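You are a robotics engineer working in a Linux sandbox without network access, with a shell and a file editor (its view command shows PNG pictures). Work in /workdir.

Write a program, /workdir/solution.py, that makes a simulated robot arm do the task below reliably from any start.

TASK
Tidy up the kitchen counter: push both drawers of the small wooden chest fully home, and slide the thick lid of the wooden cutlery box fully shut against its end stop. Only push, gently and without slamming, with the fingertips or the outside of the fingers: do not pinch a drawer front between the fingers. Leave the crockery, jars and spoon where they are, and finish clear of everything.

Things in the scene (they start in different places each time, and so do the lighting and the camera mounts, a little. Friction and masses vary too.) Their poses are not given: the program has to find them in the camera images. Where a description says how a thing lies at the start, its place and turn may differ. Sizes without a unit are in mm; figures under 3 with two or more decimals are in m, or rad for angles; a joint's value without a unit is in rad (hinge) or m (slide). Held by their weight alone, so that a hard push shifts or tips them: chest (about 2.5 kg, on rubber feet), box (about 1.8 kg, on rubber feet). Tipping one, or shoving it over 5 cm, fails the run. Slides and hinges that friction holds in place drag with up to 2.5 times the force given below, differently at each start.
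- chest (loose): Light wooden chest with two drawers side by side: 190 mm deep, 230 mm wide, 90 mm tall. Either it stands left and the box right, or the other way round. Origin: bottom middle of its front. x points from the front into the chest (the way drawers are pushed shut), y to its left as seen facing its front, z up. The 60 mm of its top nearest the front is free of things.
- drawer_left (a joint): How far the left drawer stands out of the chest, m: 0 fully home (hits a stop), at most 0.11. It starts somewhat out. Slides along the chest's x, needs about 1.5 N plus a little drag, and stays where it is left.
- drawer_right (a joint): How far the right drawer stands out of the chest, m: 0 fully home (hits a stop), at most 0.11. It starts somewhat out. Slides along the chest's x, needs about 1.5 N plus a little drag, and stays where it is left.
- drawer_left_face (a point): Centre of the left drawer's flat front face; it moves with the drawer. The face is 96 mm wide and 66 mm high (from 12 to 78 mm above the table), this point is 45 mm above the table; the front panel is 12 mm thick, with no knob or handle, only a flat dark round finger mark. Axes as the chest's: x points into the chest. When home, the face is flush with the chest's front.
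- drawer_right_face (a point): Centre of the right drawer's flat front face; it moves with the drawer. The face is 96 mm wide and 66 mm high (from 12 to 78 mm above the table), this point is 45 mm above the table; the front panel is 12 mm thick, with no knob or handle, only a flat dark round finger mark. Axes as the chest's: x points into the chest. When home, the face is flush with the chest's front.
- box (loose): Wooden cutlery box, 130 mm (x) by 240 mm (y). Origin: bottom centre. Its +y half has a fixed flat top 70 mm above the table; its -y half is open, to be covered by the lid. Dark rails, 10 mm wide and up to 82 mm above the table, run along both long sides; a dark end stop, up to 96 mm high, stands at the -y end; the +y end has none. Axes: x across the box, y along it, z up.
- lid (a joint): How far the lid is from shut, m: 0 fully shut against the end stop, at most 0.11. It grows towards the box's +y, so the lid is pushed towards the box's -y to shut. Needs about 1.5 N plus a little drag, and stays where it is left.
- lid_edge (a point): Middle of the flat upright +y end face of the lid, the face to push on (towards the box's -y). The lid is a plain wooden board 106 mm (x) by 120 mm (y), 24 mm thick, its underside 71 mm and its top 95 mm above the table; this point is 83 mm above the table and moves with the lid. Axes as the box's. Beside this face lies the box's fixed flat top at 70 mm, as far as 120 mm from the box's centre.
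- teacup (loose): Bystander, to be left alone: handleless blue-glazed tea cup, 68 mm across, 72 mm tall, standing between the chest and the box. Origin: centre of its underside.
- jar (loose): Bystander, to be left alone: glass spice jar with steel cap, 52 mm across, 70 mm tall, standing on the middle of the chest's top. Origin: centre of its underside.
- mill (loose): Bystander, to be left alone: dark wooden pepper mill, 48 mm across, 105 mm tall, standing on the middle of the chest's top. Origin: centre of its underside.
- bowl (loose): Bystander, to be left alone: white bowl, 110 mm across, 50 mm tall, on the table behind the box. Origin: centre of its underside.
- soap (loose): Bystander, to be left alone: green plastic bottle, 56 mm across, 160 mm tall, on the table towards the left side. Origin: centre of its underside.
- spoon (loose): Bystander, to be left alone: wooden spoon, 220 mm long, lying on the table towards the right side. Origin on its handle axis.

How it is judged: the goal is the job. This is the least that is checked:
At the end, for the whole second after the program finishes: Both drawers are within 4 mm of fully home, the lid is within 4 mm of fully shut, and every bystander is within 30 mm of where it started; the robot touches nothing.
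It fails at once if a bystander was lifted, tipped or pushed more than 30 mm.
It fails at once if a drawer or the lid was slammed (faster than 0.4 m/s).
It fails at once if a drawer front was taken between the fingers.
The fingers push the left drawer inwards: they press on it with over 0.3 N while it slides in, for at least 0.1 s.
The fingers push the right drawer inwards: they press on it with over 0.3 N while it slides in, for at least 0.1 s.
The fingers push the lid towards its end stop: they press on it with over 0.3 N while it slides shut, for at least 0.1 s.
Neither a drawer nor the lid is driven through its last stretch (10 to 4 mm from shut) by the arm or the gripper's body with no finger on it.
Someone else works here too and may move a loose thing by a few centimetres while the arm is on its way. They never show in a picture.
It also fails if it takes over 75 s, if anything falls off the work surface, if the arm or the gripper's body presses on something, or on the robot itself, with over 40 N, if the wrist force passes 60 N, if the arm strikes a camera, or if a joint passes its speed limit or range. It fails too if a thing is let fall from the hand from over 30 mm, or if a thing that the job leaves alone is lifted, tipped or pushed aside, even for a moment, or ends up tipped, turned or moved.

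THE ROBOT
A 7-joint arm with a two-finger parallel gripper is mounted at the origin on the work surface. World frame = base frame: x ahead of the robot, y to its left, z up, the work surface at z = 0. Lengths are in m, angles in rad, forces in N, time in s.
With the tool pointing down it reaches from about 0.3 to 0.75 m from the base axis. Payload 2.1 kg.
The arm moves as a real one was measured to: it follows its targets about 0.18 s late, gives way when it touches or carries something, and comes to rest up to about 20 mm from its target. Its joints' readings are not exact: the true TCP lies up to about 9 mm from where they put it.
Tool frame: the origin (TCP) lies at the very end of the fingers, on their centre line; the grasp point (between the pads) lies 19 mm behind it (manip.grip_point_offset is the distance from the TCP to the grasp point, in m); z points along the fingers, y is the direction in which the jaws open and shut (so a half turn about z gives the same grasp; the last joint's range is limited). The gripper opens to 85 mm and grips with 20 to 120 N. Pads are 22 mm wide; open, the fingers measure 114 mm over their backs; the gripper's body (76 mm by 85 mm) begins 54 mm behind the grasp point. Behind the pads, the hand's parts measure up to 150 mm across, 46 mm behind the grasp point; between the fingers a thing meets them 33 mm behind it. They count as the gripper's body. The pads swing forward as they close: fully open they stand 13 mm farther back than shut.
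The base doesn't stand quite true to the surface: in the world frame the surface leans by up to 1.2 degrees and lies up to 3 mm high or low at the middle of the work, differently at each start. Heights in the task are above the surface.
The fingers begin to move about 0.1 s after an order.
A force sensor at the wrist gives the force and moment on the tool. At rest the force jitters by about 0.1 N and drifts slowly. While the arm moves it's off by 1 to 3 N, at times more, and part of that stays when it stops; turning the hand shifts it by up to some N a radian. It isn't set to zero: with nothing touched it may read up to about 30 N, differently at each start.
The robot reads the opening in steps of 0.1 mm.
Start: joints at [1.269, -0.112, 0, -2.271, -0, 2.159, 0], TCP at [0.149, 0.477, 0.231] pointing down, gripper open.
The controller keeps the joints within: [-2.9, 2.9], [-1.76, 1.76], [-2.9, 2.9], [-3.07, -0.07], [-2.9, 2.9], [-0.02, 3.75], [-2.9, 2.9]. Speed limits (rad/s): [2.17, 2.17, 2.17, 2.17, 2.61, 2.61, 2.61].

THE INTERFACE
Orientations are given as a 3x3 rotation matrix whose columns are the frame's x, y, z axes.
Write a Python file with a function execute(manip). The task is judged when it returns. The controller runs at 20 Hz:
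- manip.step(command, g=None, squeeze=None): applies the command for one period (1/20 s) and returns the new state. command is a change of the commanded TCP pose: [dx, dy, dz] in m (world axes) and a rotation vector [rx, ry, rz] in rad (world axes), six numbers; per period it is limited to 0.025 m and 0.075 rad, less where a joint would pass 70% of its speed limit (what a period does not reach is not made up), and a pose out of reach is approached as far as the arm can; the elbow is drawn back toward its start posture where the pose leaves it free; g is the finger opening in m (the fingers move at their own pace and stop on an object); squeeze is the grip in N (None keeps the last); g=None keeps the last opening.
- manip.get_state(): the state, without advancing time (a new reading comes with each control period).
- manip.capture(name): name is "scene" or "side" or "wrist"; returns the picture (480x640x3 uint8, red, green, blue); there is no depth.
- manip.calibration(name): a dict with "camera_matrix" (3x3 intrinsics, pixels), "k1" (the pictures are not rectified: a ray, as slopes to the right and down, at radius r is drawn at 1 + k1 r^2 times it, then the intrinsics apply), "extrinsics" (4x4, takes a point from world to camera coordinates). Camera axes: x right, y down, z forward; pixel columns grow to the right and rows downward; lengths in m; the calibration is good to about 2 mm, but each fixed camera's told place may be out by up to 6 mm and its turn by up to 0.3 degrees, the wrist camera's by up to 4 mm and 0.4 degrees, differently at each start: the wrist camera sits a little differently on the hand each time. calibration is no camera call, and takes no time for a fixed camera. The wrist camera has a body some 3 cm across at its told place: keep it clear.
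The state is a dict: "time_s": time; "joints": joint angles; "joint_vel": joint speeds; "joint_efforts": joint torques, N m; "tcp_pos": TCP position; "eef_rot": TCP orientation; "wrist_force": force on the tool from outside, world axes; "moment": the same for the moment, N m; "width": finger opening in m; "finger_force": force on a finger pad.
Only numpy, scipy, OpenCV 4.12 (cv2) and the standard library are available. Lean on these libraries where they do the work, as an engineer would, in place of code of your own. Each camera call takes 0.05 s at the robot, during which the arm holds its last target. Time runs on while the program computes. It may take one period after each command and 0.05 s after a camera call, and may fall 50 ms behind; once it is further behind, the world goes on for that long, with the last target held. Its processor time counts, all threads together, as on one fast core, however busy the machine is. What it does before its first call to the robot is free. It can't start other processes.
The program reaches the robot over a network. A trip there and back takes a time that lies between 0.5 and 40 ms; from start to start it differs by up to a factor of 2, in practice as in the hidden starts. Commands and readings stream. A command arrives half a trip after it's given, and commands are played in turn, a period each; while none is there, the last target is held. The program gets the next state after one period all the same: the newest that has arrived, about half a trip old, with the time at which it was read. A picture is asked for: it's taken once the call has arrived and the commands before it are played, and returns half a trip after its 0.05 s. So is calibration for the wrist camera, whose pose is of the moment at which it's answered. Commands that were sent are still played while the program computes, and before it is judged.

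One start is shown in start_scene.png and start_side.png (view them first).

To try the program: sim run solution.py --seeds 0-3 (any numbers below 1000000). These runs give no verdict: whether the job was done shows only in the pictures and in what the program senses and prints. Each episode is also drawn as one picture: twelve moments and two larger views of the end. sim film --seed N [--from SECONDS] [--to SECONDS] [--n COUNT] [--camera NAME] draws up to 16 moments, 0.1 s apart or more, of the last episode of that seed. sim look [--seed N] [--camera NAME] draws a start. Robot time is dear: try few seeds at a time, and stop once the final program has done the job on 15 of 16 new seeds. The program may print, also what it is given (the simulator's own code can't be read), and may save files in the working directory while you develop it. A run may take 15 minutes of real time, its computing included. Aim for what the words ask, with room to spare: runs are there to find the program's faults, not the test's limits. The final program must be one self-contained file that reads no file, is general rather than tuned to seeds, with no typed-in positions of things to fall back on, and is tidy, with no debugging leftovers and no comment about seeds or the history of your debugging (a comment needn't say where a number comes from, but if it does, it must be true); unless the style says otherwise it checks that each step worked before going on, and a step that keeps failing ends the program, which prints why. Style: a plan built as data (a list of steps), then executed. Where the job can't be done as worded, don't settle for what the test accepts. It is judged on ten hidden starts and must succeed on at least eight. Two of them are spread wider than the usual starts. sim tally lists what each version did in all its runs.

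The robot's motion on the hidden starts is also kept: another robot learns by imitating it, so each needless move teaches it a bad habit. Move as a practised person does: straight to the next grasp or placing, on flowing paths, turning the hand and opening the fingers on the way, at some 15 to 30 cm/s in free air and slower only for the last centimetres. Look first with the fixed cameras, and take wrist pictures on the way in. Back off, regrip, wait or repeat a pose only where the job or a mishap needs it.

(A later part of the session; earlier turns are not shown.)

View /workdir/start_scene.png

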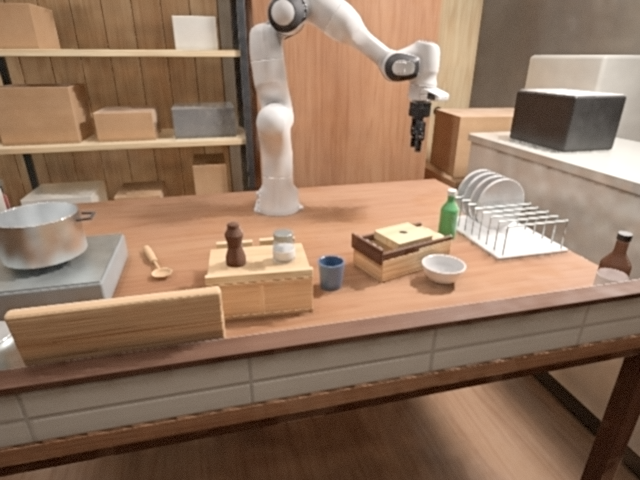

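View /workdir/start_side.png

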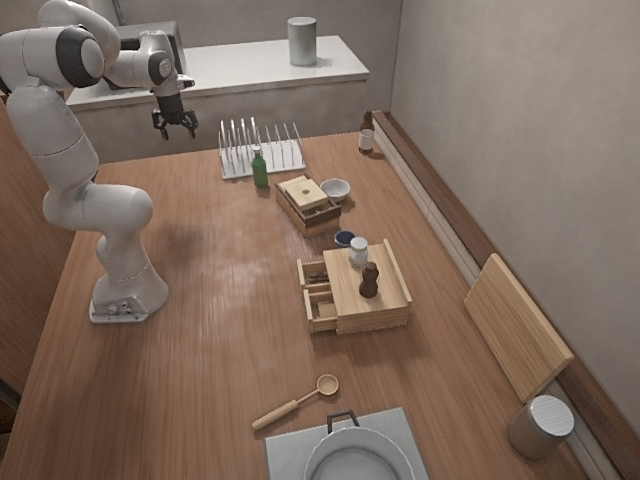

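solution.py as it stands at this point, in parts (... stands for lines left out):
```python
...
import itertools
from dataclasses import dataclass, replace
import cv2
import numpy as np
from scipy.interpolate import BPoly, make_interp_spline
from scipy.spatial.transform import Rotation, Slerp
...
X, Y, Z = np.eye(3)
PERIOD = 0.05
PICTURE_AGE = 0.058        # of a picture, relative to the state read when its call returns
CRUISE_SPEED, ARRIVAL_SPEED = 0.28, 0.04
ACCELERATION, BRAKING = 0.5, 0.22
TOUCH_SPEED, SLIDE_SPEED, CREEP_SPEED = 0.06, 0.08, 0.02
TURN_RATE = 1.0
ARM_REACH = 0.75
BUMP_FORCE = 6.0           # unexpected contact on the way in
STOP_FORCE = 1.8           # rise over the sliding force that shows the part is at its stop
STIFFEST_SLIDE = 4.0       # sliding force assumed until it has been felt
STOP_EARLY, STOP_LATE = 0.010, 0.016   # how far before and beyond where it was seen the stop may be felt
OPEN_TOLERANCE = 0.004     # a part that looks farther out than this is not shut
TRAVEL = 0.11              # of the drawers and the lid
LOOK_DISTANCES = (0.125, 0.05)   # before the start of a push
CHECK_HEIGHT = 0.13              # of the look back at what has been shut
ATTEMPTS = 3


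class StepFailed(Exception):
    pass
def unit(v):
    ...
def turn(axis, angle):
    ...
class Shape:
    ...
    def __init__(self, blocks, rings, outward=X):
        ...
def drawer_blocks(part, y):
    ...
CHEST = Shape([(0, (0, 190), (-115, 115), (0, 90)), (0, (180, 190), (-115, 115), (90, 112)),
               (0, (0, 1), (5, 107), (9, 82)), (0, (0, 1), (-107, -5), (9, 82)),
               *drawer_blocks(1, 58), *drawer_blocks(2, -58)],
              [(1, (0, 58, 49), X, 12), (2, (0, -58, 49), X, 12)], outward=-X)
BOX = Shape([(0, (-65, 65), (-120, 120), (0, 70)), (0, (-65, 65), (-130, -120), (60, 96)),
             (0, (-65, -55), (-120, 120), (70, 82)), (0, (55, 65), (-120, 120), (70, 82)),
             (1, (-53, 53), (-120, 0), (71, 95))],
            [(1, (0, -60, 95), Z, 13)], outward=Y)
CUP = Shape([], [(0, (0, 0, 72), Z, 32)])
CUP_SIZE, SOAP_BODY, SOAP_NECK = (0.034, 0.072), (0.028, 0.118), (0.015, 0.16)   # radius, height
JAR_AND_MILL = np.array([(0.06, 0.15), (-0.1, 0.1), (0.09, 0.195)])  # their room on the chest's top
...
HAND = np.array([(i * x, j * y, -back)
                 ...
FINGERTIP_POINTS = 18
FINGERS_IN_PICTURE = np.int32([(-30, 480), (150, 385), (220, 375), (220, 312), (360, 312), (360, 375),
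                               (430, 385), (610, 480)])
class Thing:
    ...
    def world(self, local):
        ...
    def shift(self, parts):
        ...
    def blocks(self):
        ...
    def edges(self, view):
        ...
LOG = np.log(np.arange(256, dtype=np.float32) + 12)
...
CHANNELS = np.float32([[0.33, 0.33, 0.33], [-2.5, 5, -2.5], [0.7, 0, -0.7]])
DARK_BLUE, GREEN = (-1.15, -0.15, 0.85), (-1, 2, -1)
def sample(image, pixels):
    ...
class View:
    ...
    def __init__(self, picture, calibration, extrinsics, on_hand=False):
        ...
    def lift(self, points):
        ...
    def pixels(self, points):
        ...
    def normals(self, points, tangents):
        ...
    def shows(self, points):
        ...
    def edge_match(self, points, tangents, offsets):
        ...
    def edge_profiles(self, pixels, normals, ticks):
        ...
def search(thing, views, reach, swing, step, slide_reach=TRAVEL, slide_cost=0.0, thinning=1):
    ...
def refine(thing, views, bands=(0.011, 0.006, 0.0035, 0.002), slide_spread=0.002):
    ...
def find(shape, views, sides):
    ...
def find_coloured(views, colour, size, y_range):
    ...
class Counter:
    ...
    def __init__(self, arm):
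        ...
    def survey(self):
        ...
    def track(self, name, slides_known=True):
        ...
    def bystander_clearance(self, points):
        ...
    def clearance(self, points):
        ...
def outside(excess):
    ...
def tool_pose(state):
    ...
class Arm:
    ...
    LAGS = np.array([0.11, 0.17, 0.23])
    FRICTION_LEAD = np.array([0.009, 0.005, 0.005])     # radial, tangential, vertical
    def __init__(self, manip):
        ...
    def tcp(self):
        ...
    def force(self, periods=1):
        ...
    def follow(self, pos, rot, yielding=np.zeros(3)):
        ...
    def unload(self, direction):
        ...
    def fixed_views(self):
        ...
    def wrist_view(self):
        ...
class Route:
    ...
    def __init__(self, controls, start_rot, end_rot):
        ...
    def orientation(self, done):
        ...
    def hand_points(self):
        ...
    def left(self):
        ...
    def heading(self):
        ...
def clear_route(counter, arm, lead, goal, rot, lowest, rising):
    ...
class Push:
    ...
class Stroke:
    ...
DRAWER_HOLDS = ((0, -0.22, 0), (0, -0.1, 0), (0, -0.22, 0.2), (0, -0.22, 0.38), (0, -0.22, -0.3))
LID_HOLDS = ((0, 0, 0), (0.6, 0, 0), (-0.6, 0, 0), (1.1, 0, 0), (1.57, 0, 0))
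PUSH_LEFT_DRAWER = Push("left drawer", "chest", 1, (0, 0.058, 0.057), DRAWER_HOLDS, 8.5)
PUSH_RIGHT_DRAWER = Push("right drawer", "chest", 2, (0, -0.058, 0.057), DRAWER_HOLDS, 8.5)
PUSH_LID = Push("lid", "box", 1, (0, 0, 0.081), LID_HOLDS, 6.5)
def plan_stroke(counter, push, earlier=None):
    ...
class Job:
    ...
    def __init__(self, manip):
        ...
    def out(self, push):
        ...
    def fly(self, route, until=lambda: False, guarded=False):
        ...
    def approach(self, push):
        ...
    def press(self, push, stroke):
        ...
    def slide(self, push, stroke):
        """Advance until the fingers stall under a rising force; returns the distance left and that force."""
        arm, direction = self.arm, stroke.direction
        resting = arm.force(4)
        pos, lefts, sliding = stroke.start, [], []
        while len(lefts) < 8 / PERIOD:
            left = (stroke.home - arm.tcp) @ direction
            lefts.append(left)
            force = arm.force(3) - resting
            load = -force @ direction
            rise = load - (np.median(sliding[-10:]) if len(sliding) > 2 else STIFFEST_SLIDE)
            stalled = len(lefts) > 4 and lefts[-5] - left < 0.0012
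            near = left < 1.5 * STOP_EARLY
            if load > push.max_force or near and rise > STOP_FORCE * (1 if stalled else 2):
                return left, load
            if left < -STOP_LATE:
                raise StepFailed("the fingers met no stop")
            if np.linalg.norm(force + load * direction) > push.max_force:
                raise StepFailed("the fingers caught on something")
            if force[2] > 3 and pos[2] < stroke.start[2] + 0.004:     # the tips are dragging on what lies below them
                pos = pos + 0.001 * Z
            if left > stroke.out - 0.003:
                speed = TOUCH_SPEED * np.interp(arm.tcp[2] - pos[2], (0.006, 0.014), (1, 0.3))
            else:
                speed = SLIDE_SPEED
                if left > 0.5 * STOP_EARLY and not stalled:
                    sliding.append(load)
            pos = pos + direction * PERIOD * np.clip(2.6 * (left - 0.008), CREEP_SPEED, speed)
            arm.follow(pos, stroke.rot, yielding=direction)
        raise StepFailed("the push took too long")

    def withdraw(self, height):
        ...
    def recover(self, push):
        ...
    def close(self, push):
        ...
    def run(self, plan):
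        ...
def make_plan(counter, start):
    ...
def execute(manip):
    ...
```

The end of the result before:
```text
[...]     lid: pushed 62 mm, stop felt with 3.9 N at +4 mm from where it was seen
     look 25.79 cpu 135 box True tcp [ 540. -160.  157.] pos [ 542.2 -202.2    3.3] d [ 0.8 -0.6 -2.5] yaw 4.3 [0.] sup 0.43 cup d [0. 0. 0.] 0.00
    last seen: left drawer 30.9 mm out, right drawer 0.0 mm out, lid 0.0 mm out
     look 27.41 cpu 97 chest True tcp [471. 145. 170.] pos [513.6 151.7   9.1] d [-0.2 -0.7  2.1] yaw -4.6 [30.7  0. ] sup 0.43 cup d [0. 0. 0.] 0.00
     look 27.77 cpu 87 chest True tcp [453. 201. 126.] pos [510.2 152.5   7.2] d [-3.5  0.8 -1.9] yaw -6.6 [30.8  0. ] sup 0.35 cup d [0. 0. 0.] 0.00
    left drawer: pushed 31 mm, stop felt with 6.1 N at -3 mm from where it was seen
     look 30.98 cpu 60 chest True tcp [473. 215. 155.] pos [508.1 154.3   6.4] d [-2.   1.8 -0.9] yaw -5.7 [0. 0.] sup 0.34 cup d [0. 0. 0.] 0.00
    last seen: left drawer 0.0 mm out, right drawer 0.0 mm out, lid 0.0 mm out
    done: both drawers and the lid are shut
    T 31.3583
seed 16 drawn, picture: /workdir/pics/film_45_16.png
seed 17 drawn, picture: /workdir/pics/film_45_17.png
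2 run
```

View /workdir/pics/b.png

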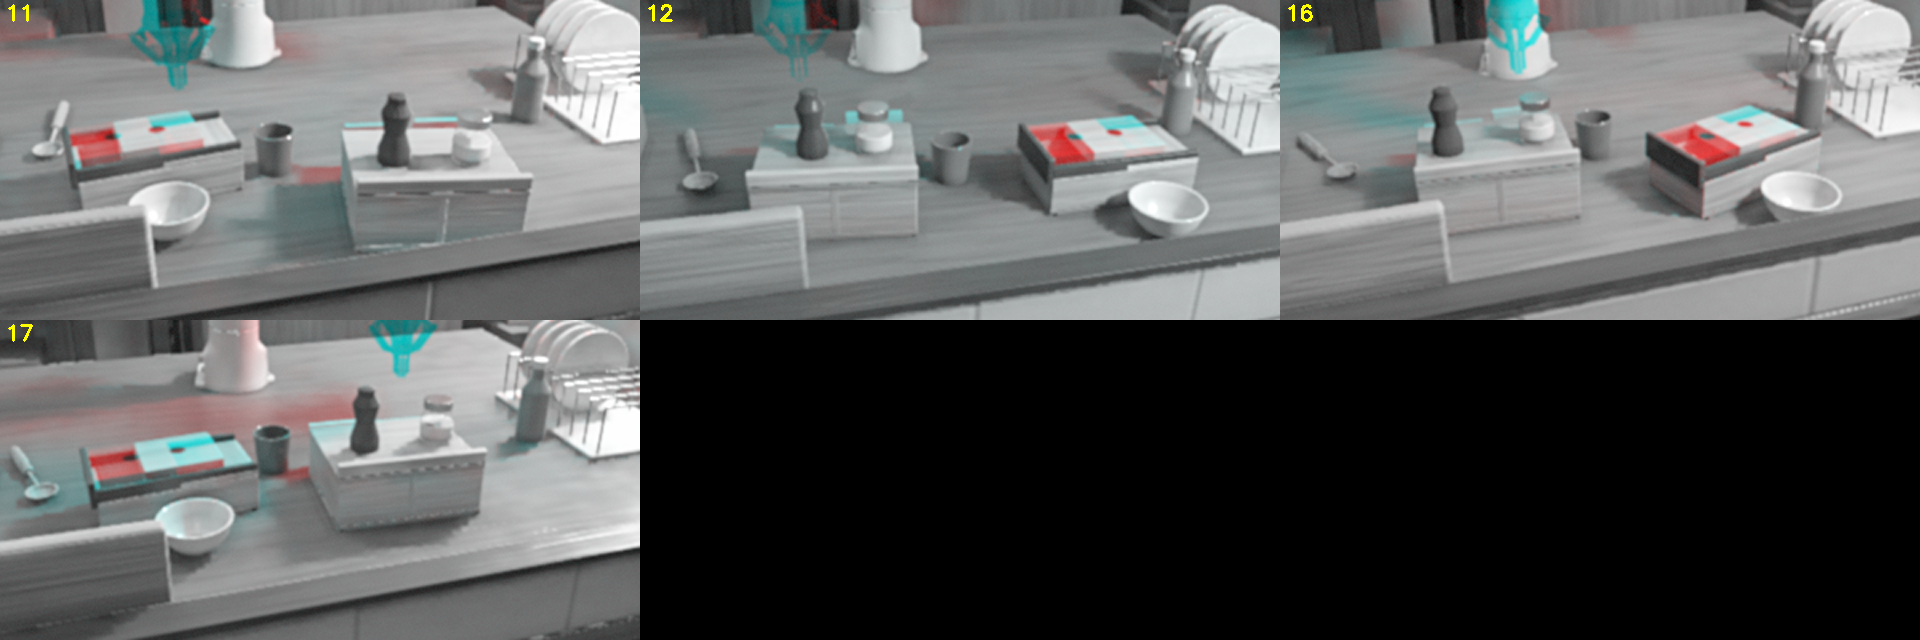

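```bash
cd /workdir; python3 - <<'E'
s=open('solution.py').read()
def rep(a,b):
    global s
    assert a in s,a
    s=s.replace(a,b)
rep("if left > 0.5 * STOP_EARLY and not stalled:","if left > 0.5 * STOP_EARLY and load > TOUCH_FORCE and not stalled:")
rep("STOP_FORCE = 1.8 ","TOUCH_FORCE = 0.9          # least force that counts as the fingers being on the part\nSTOP_FORCE = 1.8 ")
rep("(0.125, 0.05)","(0.115, 0.05)")
open('solution.py','w').write(s)
E
cat solution.py; awk 'length>120{print FILENAME": "FNR": "length}' solution.py
```

```text
"""Push both drawers of the chest home and slide the lid of the cutlery box shut.

Wire models of the chest and the box are fitted to the fixed cameras' pictures, and again to wrist
pictures on the way in. The shut fingers then push each part until the wrist feels its stop.
"""
import itertools
from dataclasses import dataclass, replace

import cv2
import numpy as np
from scipy.interpolate import BPoly, make_interp_spline
from scipy.spatial.transform import Rotation, Slerp

cv2.setNumThreads(1)
X, Y, Z = np.eye(3)

PERIOD = 0.05
PICTURE_AGE = 0.058        # of a picture, relative to the state read when its call returns
CRUISE_SPEED, ARRIVAL_SPEED = 0.28, 0.04
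ACCELERATION, BRAKING = 0.5, 0.22
TOUCH_SPEED, SLIDE_SPEED, CREEP_SPEED = 0.06, 0.08, 0.02
TURN_RATE = 1.0
ARM_REACH = 0.75
BUMP_FORCE = 6.0           # unexpected contact on the way in
TOUCH_FORCE = 0.9          # least force that counts as the fingers being on the part
STOP_FORCE = 1.8           # rise over the sliding force that shows the part is at its stop
STIFFEST_SLIDE = 4.0       # sliding force assumed until it has been felt
STOP_EARLY, STOP_LATE = 0.010, 0.016   # how far before and beyond where it was seen the stop may be felt
OPEN_TOLERANCE = 0.004     # a part that looks farther out than this is not shut
TRAVEL = 0.11              # of the drawers and the lid
LOOK_DISTANCES = (0.115, 0.05)   # before the start of a push
CHECK_HEIGHT = 0.13              # of the look back at what has been shut
ATTEMPTS = 3


class StepFailed(Exception):
    pass


def unit(v):
    return v / (np.linalg.norm(v, axis=-1, keepdims=True) + 1e-12)


def turn(axis, angle):
    return Rotation.from_rotvec(axis * angle).as_matrix()


# ---------------------------------------------------------------- models

class Shape:
    """Wire model of a thing. Part 0 is its body; the other parts slide out along `outward`.

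    blocks: (part, x range, y range, z range); rings: (part, centre, normal, radius); all in mm.
    """

    def __init__(self, blocks, rings, outward=X):
        self.outward = outward
        self.block_part = np.array([b[0] for b in blocks], int)
        self.blocks = np.array([b[1:] for b in blocks], float).reshape(-1, 3, 2) / 1000
        samples = []
        for part, ranges in zip(self.block_part, self.blocks):
            for a, b in itertools.combinations(np.array(list(itertools.product(*ranges))), 2):
                if np.count_nonzero(b - a) == 1:
                    count = round(np.linalg.norm(b - a) / 0.013)
                    samples += [(part, a + (b - a) * (i + 0.5) / count, unit(b - a)) for i in range(count)]
        for part, centre, normal, radius in rings:
            for angle in np.linspace(0, 2 * np.pi, 20, endpoint=False):
                spoke = turn(normal, angle) @ Y
                samples.append((part, (centre + radius * spoke) / 1000, np.cross(normal, spoke)))
        self.part, self.points, self.tangents = (np.array(column) for column in zip(*samples))
        self.slides = self.part.max()


def drawer_blocks(part, y):
    return [(part, (0, 12), (y - 48, y + 48), (12, 78)),
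            (part, (12, 110), (y - 43, y - 37), (14, 67)), (part, (12, 110), (y + 37, y + 43), (14, 67))]


CHEST = Shape([(0, (0, 190), (-115, 115), (0, 90)), (0, (180, 190), (-115, 115), (90, 112)),
               (0, (0, 1), (5, 107), (9, 82)), (0, (0, 1), (-107, -5), (9, 82)),
               *drawer_blocks(1, 58), *drawer_blocks(2, -58)],
              [(1, (0, 58, 49), X, 12), (2, (0, -58, 49), X, 12)], outward=-X)
BOX = Shape([(0, (-65, 65), (-120, 120), (0, 70)), (0, (-65, 65), (-130, -120), (60, 96)),
             (0, (-65, -55), (-120, 120), (70, 82)), (0, (55, 65), (-120, 120), (70, 82)),
             (1, (-53, 53), (-120, 0), (71, 95))],
            [(1, (0, -60, 95), Z, 13)], outward=Y)
CUP = Shape([], [(0, (0, 0, 72), Z, 32)])
CUP_SIZE, SOAP_BODY, SOAP_NECK = (0.034, 0.072), (0.028, 0.118), (0.015, 0.16)   # radius, height
JAR_AND_MILL = np.array([(0.06, 0.15), (-0.1, 0.1), (0.09, 0.195)])  # their room on the chest's top

# Outline of the shut hand in the tool frame, from (distance behind the tip, half x, half y) in mm,
# and the underside of the wrist camera.
HAND = np.array([(i * x, j * y, -back)
                 for back, x, y in [(0, 11, 7), (12, 11, 15), (42, 14, 18), (58, 20, 42), (73, 38, 55), (95, 38, 70)]
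                 for i in (-1, 0, 1) for j in (-1, 0, 1)] + [(-95, 0, -125), (-70, 0, -125)]) / 1000
FINGERTIP_POINTS = 18
FINGERS_IN_PICTURE = np.int32([(-30, 480), (150, 385), (220, 375), (220, 312), (360, 312), (360, 375),
                               (430, 385), (610, 480)])


@dataclass
class Thing:
    """Estimated state of a shape: its pose, and how far each sliding part is out."""
    shape: Shape
    pos: np.ndarray
    rot: np.ndarray
    out: np.ndarray
    support: float = 0.0     # how well the pictures bear it out, 0 to 1

    def world(self, local):
        return self.pos + local @ self.rot.T

    def shift(self, parts):
        return np.r_[0, self.out][parts, None] * self.shape.outward

    def blocks(self):
        return self.shape.blocks + self.shift(self.shape.block_part)[..., None]

    def edges(self, view):
        """Which edge samples the thing does not hide from the view, and all samples' world points."""
        local = self.shape.points + self.shift(self.shape.part)
        ray = (view.eye - self.pos) @ self.rot - local
        blocks = self.blocks() + [4e-4, -4e-4]
        low, high = ((blocks[..., i].T[:, :, None] - local.T[:, None]) / (ray.T[:, None] + 1e-12) for i in (0, 1))
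        enter, leave = np.minimum(low, high).max(0), np.maximum(low, high).min(0)
        return ~(leave > np.maximum(enter, 0)).any(0), self.world(local)


# ---------------------------------------------------------------- vision

LOG = np.log(np.arange(256, dtype=np.float32) + 12)
# From log colour to brightness, yellowness and redness, scaled to similar contrast on wood.
CHANNELS = np.float32([[0.33, 0.33, 0.33], [-2.5, 5, -2.5], [0.7, 0, -0.7]])
DARK_BLUE, GREEN = (-1.15, -0.15, 0.85), (-1, 2, -1)


def sample(image, pixels):
    return cv2.remap(image, pixels.astype(np.float32), None, cv2.INTER_LINEAR)


class View:
    """An undistorted picture with its projection and a coarse map of its edges' directions."""

    def __init__(self, picture, calibration, extrinsics, on_hand=False):
        matrix = np.array(calibration["camera_matrix"])
        self.picture = cv2.undistort(picture, matrix, np.array([calibration["k1"], 0, 0, 0]))
        self.projection = matrix @ extrinsics[:3]
        self.eye = np.linalg.inv(extrinsics)[:3, 3]
        self.on_hand = on_hand
        self.valid = np.zeros(picture.shape[:2], np.uint8)
        self.valid[6:-6, 6:-6] = 1
        if on_hand:
            cv2.fillPoly(self.valid, [FINGERS_IN_PICTURE], 0)
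        self.features = cv2.transform(cv2.LUT(self.picture, LOG), CHANNELS)
        if on_hand:     # so that sharp pictures and those blurred by motion give like edges
            self.features = cv2.GaussianBlur(self.features, (0, 0), 1.8)
        self.shrink = (8 if self.eye[2] < 0.3 else 5) if on_hand else 1
        small = cv2.resize(self.features, None, fx=1 / self.shrink, fy=1 / self.shrink, interpolation=cv2.INTER_AREA)
        dx, dy = cv2.Sobel(small, -1, 1, 0, scale=1 / 8), cv2.Sobel(small, -1, 0, 1, scale=1 / 8)
        xx, yy, xy = (cv2.transform(a, np.ones((1, 3))) for a in (dx * dx, dy * dy, dx * dy))
        gain = self.valid[::self.shrink, ::self.shrink] / (xx + yy + (0.12 if on_hand else 0.08) ** 2)
        self.directions = cv2.GaussianBlur(cv2.merge([(xx - yy) * gain, 2 * xy * gain]), (0, 0), 1.1)

    def lift(self, points):
        return points @ self.projection[:, :3].T + self.projection[:, 3]

    def pixels(self, points):
        h = self.lift(points)
        return h[..., :2] / np.maximum(h[..., 2:], 0.02)

    def normals(self, points, tangents):
        return unit(self.pixels(points + 1e-3 * tangents) - self.pixels(points))[:, ::-1] * [1, -1]

    def shows(self, points):
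        return sample(self.valid, self.pixels(points)[None])[0] > 0

    def edge_match(self, points, tangents, offsets):
        """For each offset of the edge samples, how many of them fall on a picture edge of their direction."""
        nx, ny = np.float32(self.normals(points, tangents).T)
        scale = [1 / self.shrink, 1 / self.shrink, 1]
        a, b = np.float32(self.lift(points) * scale), np.float32(offsets @ self.projection[:, :3].T * scale)
        u, v, w = (np.add.outer(a[:, i], np.ascontiguousarray(b[:, i])) for i in range(3))
        along, diagonal = cv2.split(cv2.remap(self.directions, u / w, v / w, cv2.INTER_NEAREST))
        return (nx * nx - ny * ny) @ along + (2 * nx * ny) @ diagonal

    def edge_profiles(self, pixels, normals, ticks):
        """Strength (0 to 1) of the picture edges met at `ticks` pixels along each normal."""
        line = pixels[:, None] + ticks[..., None] * normals[:, None]
        side = (normals[:, ::-1] * [1, -1])[:, None] * (3 if self.on_hand else 1.2)
        half = normals[:, None] * (3.5 if self.on_hand else 0.8)
        jump = sum(sample(self.features, line + k * side + half) - sample(self.features, line + k * side - half)
                   for k in (-1, 0, 1)) / 3
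        energy = np.einsum("ijk,ijk->ij", jump, jump)
        peak = (energy >= np.roll(energy, 1, 1)) & (energy >= np.roll(energy, -1, 1))
        return peak * energy / (energy + 0.25 ** 2)


def search(thing, views, reach, swing, step, slide_reach=TRAVEL, slide_cost=0.0, thinning=1):
    """Yield (score, state) of distinct matches, best first, on a grid of places, turns and slides around `thing`."""
    shape = thing.shape
    along, across = shape.outward, np.cross(Z, shape.outward)
    n, extra, turns = round(reach / step), round(slide_reach / step), round(swing / step / 8)
    sights = [thing.edges(view)[0] for view in views]
    rots, totals, slides = [], [], []
    for angle in step * 8 * np.arange(-turns, turns + 1):
        turned = replace(thing, rot=turn(Z, angle) @ thing.rot)
        points, tangents = turned.world(shape.points + thing.shift(shape.part)), shape.tangents @ turned.rot.T
        total, slid = 0, []
        for part in range(shape.slides + 1):
            moves = np.zeros(1, int)
            if part:
                moves = np.arange(-extra, extra + 1)
                moves = moves[abs(thing.out[part - 1] + moves * step - TRAVEL / 2) <= TRAVEL / 2 + step]
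            rows, columns = np.arange(moves[0] - n, moves[-1] + n + 1), np.arange(-n, n + 1)
            grid = step * (rows[:, None, None] * along + columns[:, None] * across).reshape(-1, 3) @ turned.rot.T
            score = np.zeros(len(grid))
            for view, seen in zip(views, sights):
                use = np.flatnonzero(seen & (shape.part == part))[::thinning]
                if len(use):
                    score += view.edge_match(points[use], tangents[use], grid)
            windows = np.lib.stride_tricks.sliding_window_view(score.reshape(len(rows), -1), len(moves), axis=0)
            windows = windows - slide_cost * np.minimum(abs(moves), 2) / 2
            total = total + windows.max(-1)
            slid.append(moves[windows.argmax(-1)] * step)
        rots.append(turned.rot)
        totals.append(total)
        slides.append(slid[1:])
    totals, apart = np.array(totals), round(0.018 / step)
    while True:
        k, i, j = np.unravel_index(totals.argmax(), totals.shape)
        pos = thing.pos + rots[k] @ (step * ((i - n) * along + (j - n) * across))
        yield totals[k, i, j], Thing(shape, pos, rots[k], np.clip(thing.out + [s[i, j] for s in slides[k]], 0, TRAVEL))
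        totals[:, max(i - apart, 0):i + apart + 1, max(j - apart, 0):j + apart + 1] = -np.inf


def refine(thing, views, bands=(0.011, 0.006, 0.0035, 0.002), slide_spread=0.002):
    """Pull the wire model onto the nearest picture edges by annealed, robust least squares.

    The unknowns are a shift, a turn, the slides, and for each view a shift of its picture.
    """
    shape, first = thing.shape, thing
    count = 6 + shape.slides
    spread = np.r_[0.01, 0.01, 0.008, 0.012, 0.012, 0.05, [slide_spread] * shape.slides,
                   np.repeat([0.1 if view.on_hand else 1.2 for view in views], 2)]
    for band in bands:
        rows = []
        for index, view in enumerate(views):
            seen, points = thing.edges(view)
            seen &= view.shows(points)
            if seen.sum() < 12:
                continue
            points, parts = points[seen], shape.part[seen]
            pixels, normals = view.pixels(points), view.normals(points, shape.tangents[seen] @ thing.rot.T)
            slope = normals @ view.projection[:2, :3] - (normals * pixels).sum(1)[:, None] * view.projection[2, :3]
            slope /= view.lift(points)[:, 2:]
            jacobian = np.zeros((len(points), len(spread)))
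            jacobian[:, :6] = np.c_[slope, np.cross(points - thing.pos, slope)]
            on_slide = parts[:, None] == np.arange(1, shape.slides + 1)
            jacobian[:, 6:count] = (slope @ thing.rot @ shape.outward)[:, None] * on_slide
            jacobian[:, count + 2 * index:count + 2 * index + 2] = normals
            width = np.maximum(np.linalg.norm(slope, axis=1) * band, 4)
            ticks = np.linspace(-1.5, 1.5, 41) * width[:, None]
            rows.append((jacobian, ticks, view.edge_profiles(pixels, normals, ticks), width))
        if not rows:
            return replace(thing, support=0.0)
        jacobian, ticks, strength, width = map(np.concatenate, zip(*rows))
        prior, change = np.zeros((2, len(spread)))
        prior[2:5] = first.pos[2] - thing.pos[2], *np.cross(thing.rot[:, 2], Z)[:2]
        prior[6:count] = first.out - thing.out
        for narrowing in np.geomspace(0.7, 0.22, 8):
            miss = ticks - (jacobian @ change)[:, None]
            pull = strength * np.exp(-0.5 * (miss / (narrowing * width[:, None])) ** 2)
            target = (pull * ticks).sum(1) / (pull.sum(1) + 1e-9)
            weight = pull.sum(1) / (pull.sum(1) + 0.3) / (0.5 * width) ** 2
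            change = np.linalg.solve((jacobian.T * weight) @ jacobian + np.diag(spread ** -2),
                                     jacobian.T @ (weight * target) + prior / spread ** 2)
        thing = Thing(shape, thing.pos + change[:3], Rotation.from_rotvec(change[3:6]).as_matrix() @ thing.rot,
                      np.clip(thing.out + change[6:count], 0, TRAVEL), pull.max(1).mean())
    return thing


def find(shape, views, sides):
    """Search the reachable counter, on the given sides (1 left, -1 right), for the shape."""
    tiles = [Thing(shape, np.array([x, side * 0.22, 0.0]), np.eye(3), np.full(shape.slides, TRAVEL / 2))
             for x in (0.5, 0.66) for side in sides]
    rough = [hit for tile in tiles for hit in itertools.islice(search(tile, views, 0.19, 0.7, 0.011, thinning=3), 2)]
    rough.sort(key=lambda hit: -hit[0])
< truncated lines 288-404 >
        due = [np.interp(self.state["time_s"] - self.LAGS, times, column).mean() for column in np.transpose(places)]
        error = due - self.tcp
        error -= yielding * (yielding @ error)
        twist = (turns[-4] * Rotation.from_matrix(self.state["eef_rot"]).inv()).as_rotvec()
        self.trim += PERIOD * np.r_[2.0 * error, twist]
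        self.trim[:3] = np.clip(self.trim[:3], -0.04, 0.04)
        axes = turn(Z, np.arctan2(pos[1], pos[0]))
        lead = axes @ (self.FRICTION_LEAD * np.tanh((pos - self.pos) @ axes / PERIOD / 0.03))
        shift = pos + lead + self.trim[:3] + 0.4 * error - self.sent[0]
        spin = (Rotation.from_rotvec(self.trim[3:]) * rot * self.sent[1].inv()).as_rotvec()
        shift *= 0.024 / max(np.linalg.norm(shift), 0.024)
        spin *= 0.074 / max(np.linalg.norm(spin), 0.074)
        self.state = self.manip.step(np.r_[shift, spin], g=0.0, squeeze=20)
        self.sent = (self.sent[0] + shift, Rotation.from_rotvec(spin) * self.sent[1])
        self.pos, self.rot, self.held = pos, rot, False
        self.history = self.history[1:] + [(self.state["time_s"], pos, rot)]
        self.forces.append(np.array(self.state["wrist_force"]))

    def unload(self, direction):
        """Give up the lead that the reference has built up along the direction of a push."""
        self.pos = self.pos + direction * ((self.tcp - self.pos) @ direction)
        self.trim[:3] -= direction * (self.trim[:3] @ direction)
        self.history = [(time, self.pos, rot) for time, _, rot in self.history]

    def fixed_views(self):
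        return [View(self.manip.capture(name), self.cameras[name], np.array(self.cameras[name]["extrinsics"]))
                for name in ("side", "scene")]

    def wrist_view(self):
        """A wrist picture, placed where the hand was when it was exposed."""
        before = self.manip.get_state()
        picture = self.manip.capture("wrist")
        self.state, self.held = self.manip.get_state(), True
        share = 1 - PICTURE_AGE / max(self.state["time_s"] - before["time_s"], PERIOD)
        pose = (1 - share) * tool_pose(before) + share * tool_pose(self.state)
        return View(picture, self.cameras["wrist"], self.wrist_mount @ np.linalg.inv(pose), on_hand=True)


class Route:
    """A Bezier curve run through by length, with the hand turning along its first three quarters."""

    def __init__(self, controls, start_rot, end_rot):
        self.points = BPoly(np.array(controls)[:, None], [0, 1])(np.linspace(0, 1, 30))
        self.lengths = np.r_[0, np.cumsum(np.linalg.norm(np.diff(self.points, axis=0), axis=1) + 1e-9)]
        self.length, self.done = self.lengths[-1], 0.0
        self.place = make_interp_spline(self.lengths, self.points, k=1)
        self.slerp = Slerp([0, 1], Rotation.concatenate([start_rot, end_rot]))
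        turning_time = (end_rot * start_rot.inv()).magnitude() / TURN_RATE / 0.75
        self.top_speed = min(CRUISE_SPEED, self.length / max(turning_time, 0.9))

    def orientation(self, done):
        return self.slerp(np.clip(done / (0.75 * self.length), 0, 1))

    def hand_points(self):
        return self.points[:, None] + HAND @ self.orientation(self.lengths).as_matrix().transpose(0, 2, 1)

    def left(self):
        return self.length - self.done

    def heading(self):
        return unit(self.place(self.done, 1))


def clear_route(counter, arm, lead, goal, rot, lowest, rising):
    """The lowest arc that sets off along `lead`, comes down on the goal and keeps clear of everything."""
    best = (-np.inf, None)
    for height in lowest + np.array([0, 0.02, 0.045, 0.08, 0.13]):
        handle = arm.pos + lead
        over_start = [np.r_[handle[:2], height]] if rising else []
        route = Route([arm.pos, handle, *over_start, np.r_[goal[:2], height], goal], arm.rot, rot)
        gap = counter.clearance(route.hand_points()).min(1)
        wanted = np.minimum(gap[0] + 0.15 * route.lengths, gap[-1] + 0.15 * (route.length - route.lengths))
        slack = (gap - np.minimum(wanted, 0.03)).min() + 0.004
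        if slack > best[0] + 0.002:
            best = (slack, route)
        if slack > 0:
            break
    return best[1]


# ---------------------------------------------------------------- steps

@dataclass(frozen=True)
class Push:
    """A step of the plan: push one sliding part to its stop."""
    label: str
    thing: str
    part: int
    spot: tuple      # where the fingertips press when the part is home, in the thing's frame
    holds: tuple     # hand attitudes to choose from, plainest first: turns about the thing's z, y and x
    max_force: float  # somewhat less than it takes to shove the whole thing


@dataclass
class Stroke:
    """Where the tool starts and ends a push, and how it is held."""
    start: np.ndarray
    home: np.ndarray
    direction: np.ndarray
    rot: Rotation
    out: float
    choice: int


# At a drawer the fingers lean forward, so that the hand stays behind the chest's front.
DRAWER_HOLDS = ((0, -0.22, 0), (0, -0.1, 0), (0, -0.22, 0.2), (0, -0.22, 0.38), (0, -0.22, -0.3))
LID_HOLDS = ((0, 0, 0), (0.6, 0, 0), (-0.6, 0, 0), (1.1, 0, 0), (1.57, 0, 0))
PUSH_LEFT_DRAWER = Push("left drawer", "chest", 1, (0, 0.058, 0.057), DRAWER_HOLDS, 8.5)
PUSH_RIGHT_DRAWER = Push("right drawer", "chest", 2, (0, -0.058, 0.057), DRAWER_HOLDS, 8.5)
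PUSH_LID = Push("lid", "box", 1, (0, 0, 0.081), LID_HOLDS, 6.5)


def plan_stroke(counter, push, earlier=None):
    """The plainest stroke that leaves room to the teacup and the soap; an earlier choice is preferred."""
    thing = counter.things[push.thing]
    direction = -thing.rot @ thing.shape.outward
    out = thing.out[push.part - 1]
    choices = list(itertools.product(range(len(push.holds)), (0, 0.014, -0.014, 0.027, -0.027), (0.024, 0.017, 0.011)))
    hold, aside, run_up = map(np.array, zip(*choices))
    rots = (thing.rot @ Rotation.from_euler("zyx", push.holds).as_matrix() @ turn(X, np.pi))[hold]
    hands = HAND @ rots.transpose(0, 2, 1)
    tip_ahead = (hands[:, :FINGERTIP_POINTS] @ direction).max(1)
    homes = thing.world(np.array(push.spot)) - np.outer(tip_ahead, direction) + np.outer(aside, np.cross(Z, direction))
    starts = homes - np.outer(out + run_up, direction)
    places = np.array([starts + 0.06 * Z, starts + 0.03 * Z, starts, (starts + homes) / 2, homes])
    room = counter.bystander_clearance(places[:, :, None] + hands).min((0, 2))
    cost = np.maximum(0.03 - room, 0) + 0.003 * hold + 0.15 * abs(aside) - 0.5 * run_up
    cost += 0.5 * np.maximum(np.hypot(starts[:, 0], starts[:, 1]) - ARM_REACH, 0)
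    if earlier:
        cost[earlier.choice] -= 0.004
    i = cost.argmin()
    if room[i] < 0:
        raise StepFailed("a bystander leaves no room for the hand")
    return Stroke(starts[i], homes[i], direction, Rotation.from_matrix(rots[i]), out, i)


class Job:
    """Carries out the steps of the plan."""

    def __init__(self, manip):
        self.arm = Arm(manip)
        self.counter = Counter(self.arm)
        self.aside = (self.arm.pos, self.arm.rot)    # where the arm hides nothing from the fixed cameras
        self.speed = 0.0
        self.pushed, self.back = None, np.zeros(3)   # the thing the fingers are at, and the way off it

    def out(self, push):
        return self.counter.things[push.thing].out[push.part - 1]

    def fly(self, route, until=lambda: False, guarded=False):
        """Follow the route to its end, or until it is time for a picture."""
        arm = self.arm
        resting = arm.force(4)
        while route.left() > 0:
            braking = np.sqrt(ARRIVAL_SPEED ** 2 + 2 * BRAKING * route.left())
            self.speed = min(self.speed + ACCELERATION * PERIOD, route.top_speed, braking)
            picture_due = until()
            # A picture holds the arm for over a period; longer steps on either side of it keep the pace.
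            periods = 1.6 if picture_due or arm.held else 1
            route.done = min(route.done + self.speed * PERIOD * periods, route.length)
            arm.follow(route.place(route.done), route.orientation(route.done))
            if guarded and np.linalg.norm(arm.force() - resting) > BUMP_FORCE:
                raise StepFailed("the hand touched something on the way in")
            if picture_due:
                return

    def approach(self, push):
        """Fly to the start of the stroke, looking back at what was shut and ahead at what is next."""
        arm, counter = self.arm, self.counter
        stroke = plan_stroke(counter, push)
        behind, self.pushed = self.pushed, None
        near = behind == push.thing
        if behind:
            lead, lowest = 0.04 * self.back, 0.14 if near else 0.25
        else:
            lead, lowest = (stroke.start - arm.pos) * [0.4, 0.4, 0], max(arm.pos[2], 0.24)
        route = clear_route(counter, arm, lead, stroke.start, stroke.rot, lowest, rising=bool(behind))
        top_speed = route.top_speed
        if behind and not near:
            self.fly(route, until=lambda: arm.tcp[2] > CHECK_HEIGHT or route.left() < 2 * LOOK_DISTANCES[0])
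            counter.track(behind)
        seen = []
        for distance in LOOK_DISTANCES[-1:] if near else LOOK_DISTANCES:
            self.fly(route, until=lambda: route.left() < distance, guarded=bool(seen))
            seen.append(counter.track(push.thing))
            stroke = plan_stroke(counter, push, stroke)
            lead = route.heading() * np.linalg.norm(stroke.start - arm.pos) / 3
            lowest = stroke.start[2] + 0.45 * (arm.pos[2] - stroke.start[2])
            route = clear_route(counter, arm, lead, stroke.start, stroke.rot, lowest, rising=False)
            route.top_speed = top_speed
        if not any(seen):
            raise StepFailed(f"the wrist camera did not find the {push.thing}")
        self.fly(route, guarded=True)
        return stroke

    def press(self, push, stroke):
        """Push along the stroke until the part is felt at its stop, and check that the stop is where it was seen."""
        self.pushed, self.back, self.speed = push.thing, -stroke.direction, ARRIVAL_SPEED
        try:
            left, load = self.slide(push, stroke)
        finally:
            self.arm.unload(stroke.direction)
        if left > STOP_EARLY:
            raise StepFailed(f"it stopped {1000 * left:.0f} mm before where its stop was seen")
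        self.counter.things[push.thing].out[push.part - 1] = 0.0
        print(f"{push.label}: pushed {1000 * stroke.out:.0f} mm, stop felt with {load:.1f} N "
              f"at {-1000 * left:+.0f} mm from where it was seen")

    def slide(self, push, stroke):
        """Advance until the fingers stall under a rising force; returns the distance left and that force."""
        arm, direction = self.arm, stroke.direction
        resting = arm.force(4)
        pos, lefts, sliding = stroke.start, [], []
        while len(lefts) < 8 / PERIOD:
            left = (stroke.home - arm.tcp) @ direction
            lefts.append(left)
            force = arm.force(3) - resting
            load = -force @ direction
            rise = load - (np.median(sliding[-10:]) if len(sliding) > 2 else STIFFEST_SLIDE)
            stalled = len(lefts) > 4 and lefts[-5] - left < 0.0012
            near = left < 1.5 * STOP_EARLY
            if load > push.max_force or near and rise > STOP_FORCE * (1 if stalled else 2):
                return left, load
            if left < -STOP_LATE:
                raise StepFailed("the fingers met no stop")
            if np.linalg.norm(force + load * direction) > push.max_force:
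                raise StepFailed("the fingers caught on something")
            if force[2] > 3 and pos[2] < stroke.start[2] + 0.004:     # the tips are dragging on what lies below them
                pos = pos + 0.001 * Z
            if left > stroke.out - 0.003:
                speed = TOUCH_SPEED * np.interp(arm.tcp[2] - pos[2], (0.006, 0.014), (1, 0.3))
            else:
                speed = SLIDE_SPEED
                if left > 0.5 * STOP_EARLY and load > TOUCH_FORCE and not stalled:
                    sliding.append(load)
            pos = pos + direction * PERIOD * np.clip(2.6 * (left - 0.008), CREEP_SPEED, speed)
            arm.follow(pos, stroke.rot, yielding=direction)
        raise StepFailed("the push took too long")

    def withdraw(self, height):
        """Back off from the part and rise clear of everything."""
        arm = self.arm
        back = arm.pos + (0.03 * self.back if self.pushed else 0)
        self.pushed, self.speed = None, ARRIVAL_SPEED
        self.fly(Route([arm.pos, back, np.r_[back[:2], max(height, arm.pos[2] + 0.01)]], arm.rot, arm.rot))
        self.speed = 0.0

    def recover(self, push):
        """Rise and find the thing again: with the wrist camera, or else with the fixed ones."""
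        self.withdraw(0.23)
        if not self.counter.track(push.thing, slides_known=False):
            place, rot = self.aside
            self.fly(Route([self.arm.pos, place], self.arm.rot, rot))
            self.speed = 0.0
            self.counter.survey()

    def close(self, push):
        """Carry out one push; after a mishap, look again and retry."""
        for attempt in range(1, ATTEMPTS + 1):
            try:
                self.press(push, self.approach(push))
                return
            except StepFailed as failure:
                print(f"{push.label}, attempt {attempt}: {failure}")
            self.recover(push)
            if self.out(push) < OPEN_TOLERANCE / 2:
                print(f"{push.label}: seen to be shut")
                return
        raise StepFailed(f"could not shut the {push.label}")

    def run(self, plan):
        """Carry out the plan, and once more any step whose part looked open on the way out."""
        steps = plan
        for _ in range(2):
            for push in steps:
                self.close(push)
            self.withdraw(0.16)
            self.counter.track(steps[-1].thing)
            print("last seen:", ", ".join(f"{push.label} {1000 * self.out(push):.1f} mm out" for push in plan))
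            steps = [push for push in plan if self.out(push) > OPEN_TOLERANCE]
            if not steps:
                return
        raise StepFailed("still open: " + ", ".join(push.label for push in steps))


def make_plan(counter, start):
    """The pushes in the order in which the hand, coming from `start`, meets them."""
    distance = {name: np.linalg.norm(counter.things[name].pos - start) for name in ("box", "chest")}
    drawers = [PUSH_LEFT_DRAWER, PUSH_RIGHT_DRAWER]
    return [PUSH_LID, *drawers] if distance["box"] < distance["chest"] else [*drawers, PUSH_LID]


def execute(manip):
    job = Job(manip)
    try:
        job.counter.survey()
        job.run(make_plan(job.counter, job.arm.tcp))
    except StepFailed as failure:
        print("giving up:", failure)
    else:
        print("done: both drawers and the lid are shut")
solution.py: 335: 123
solution.py: 348: 126
solution.py: 350: 121
```

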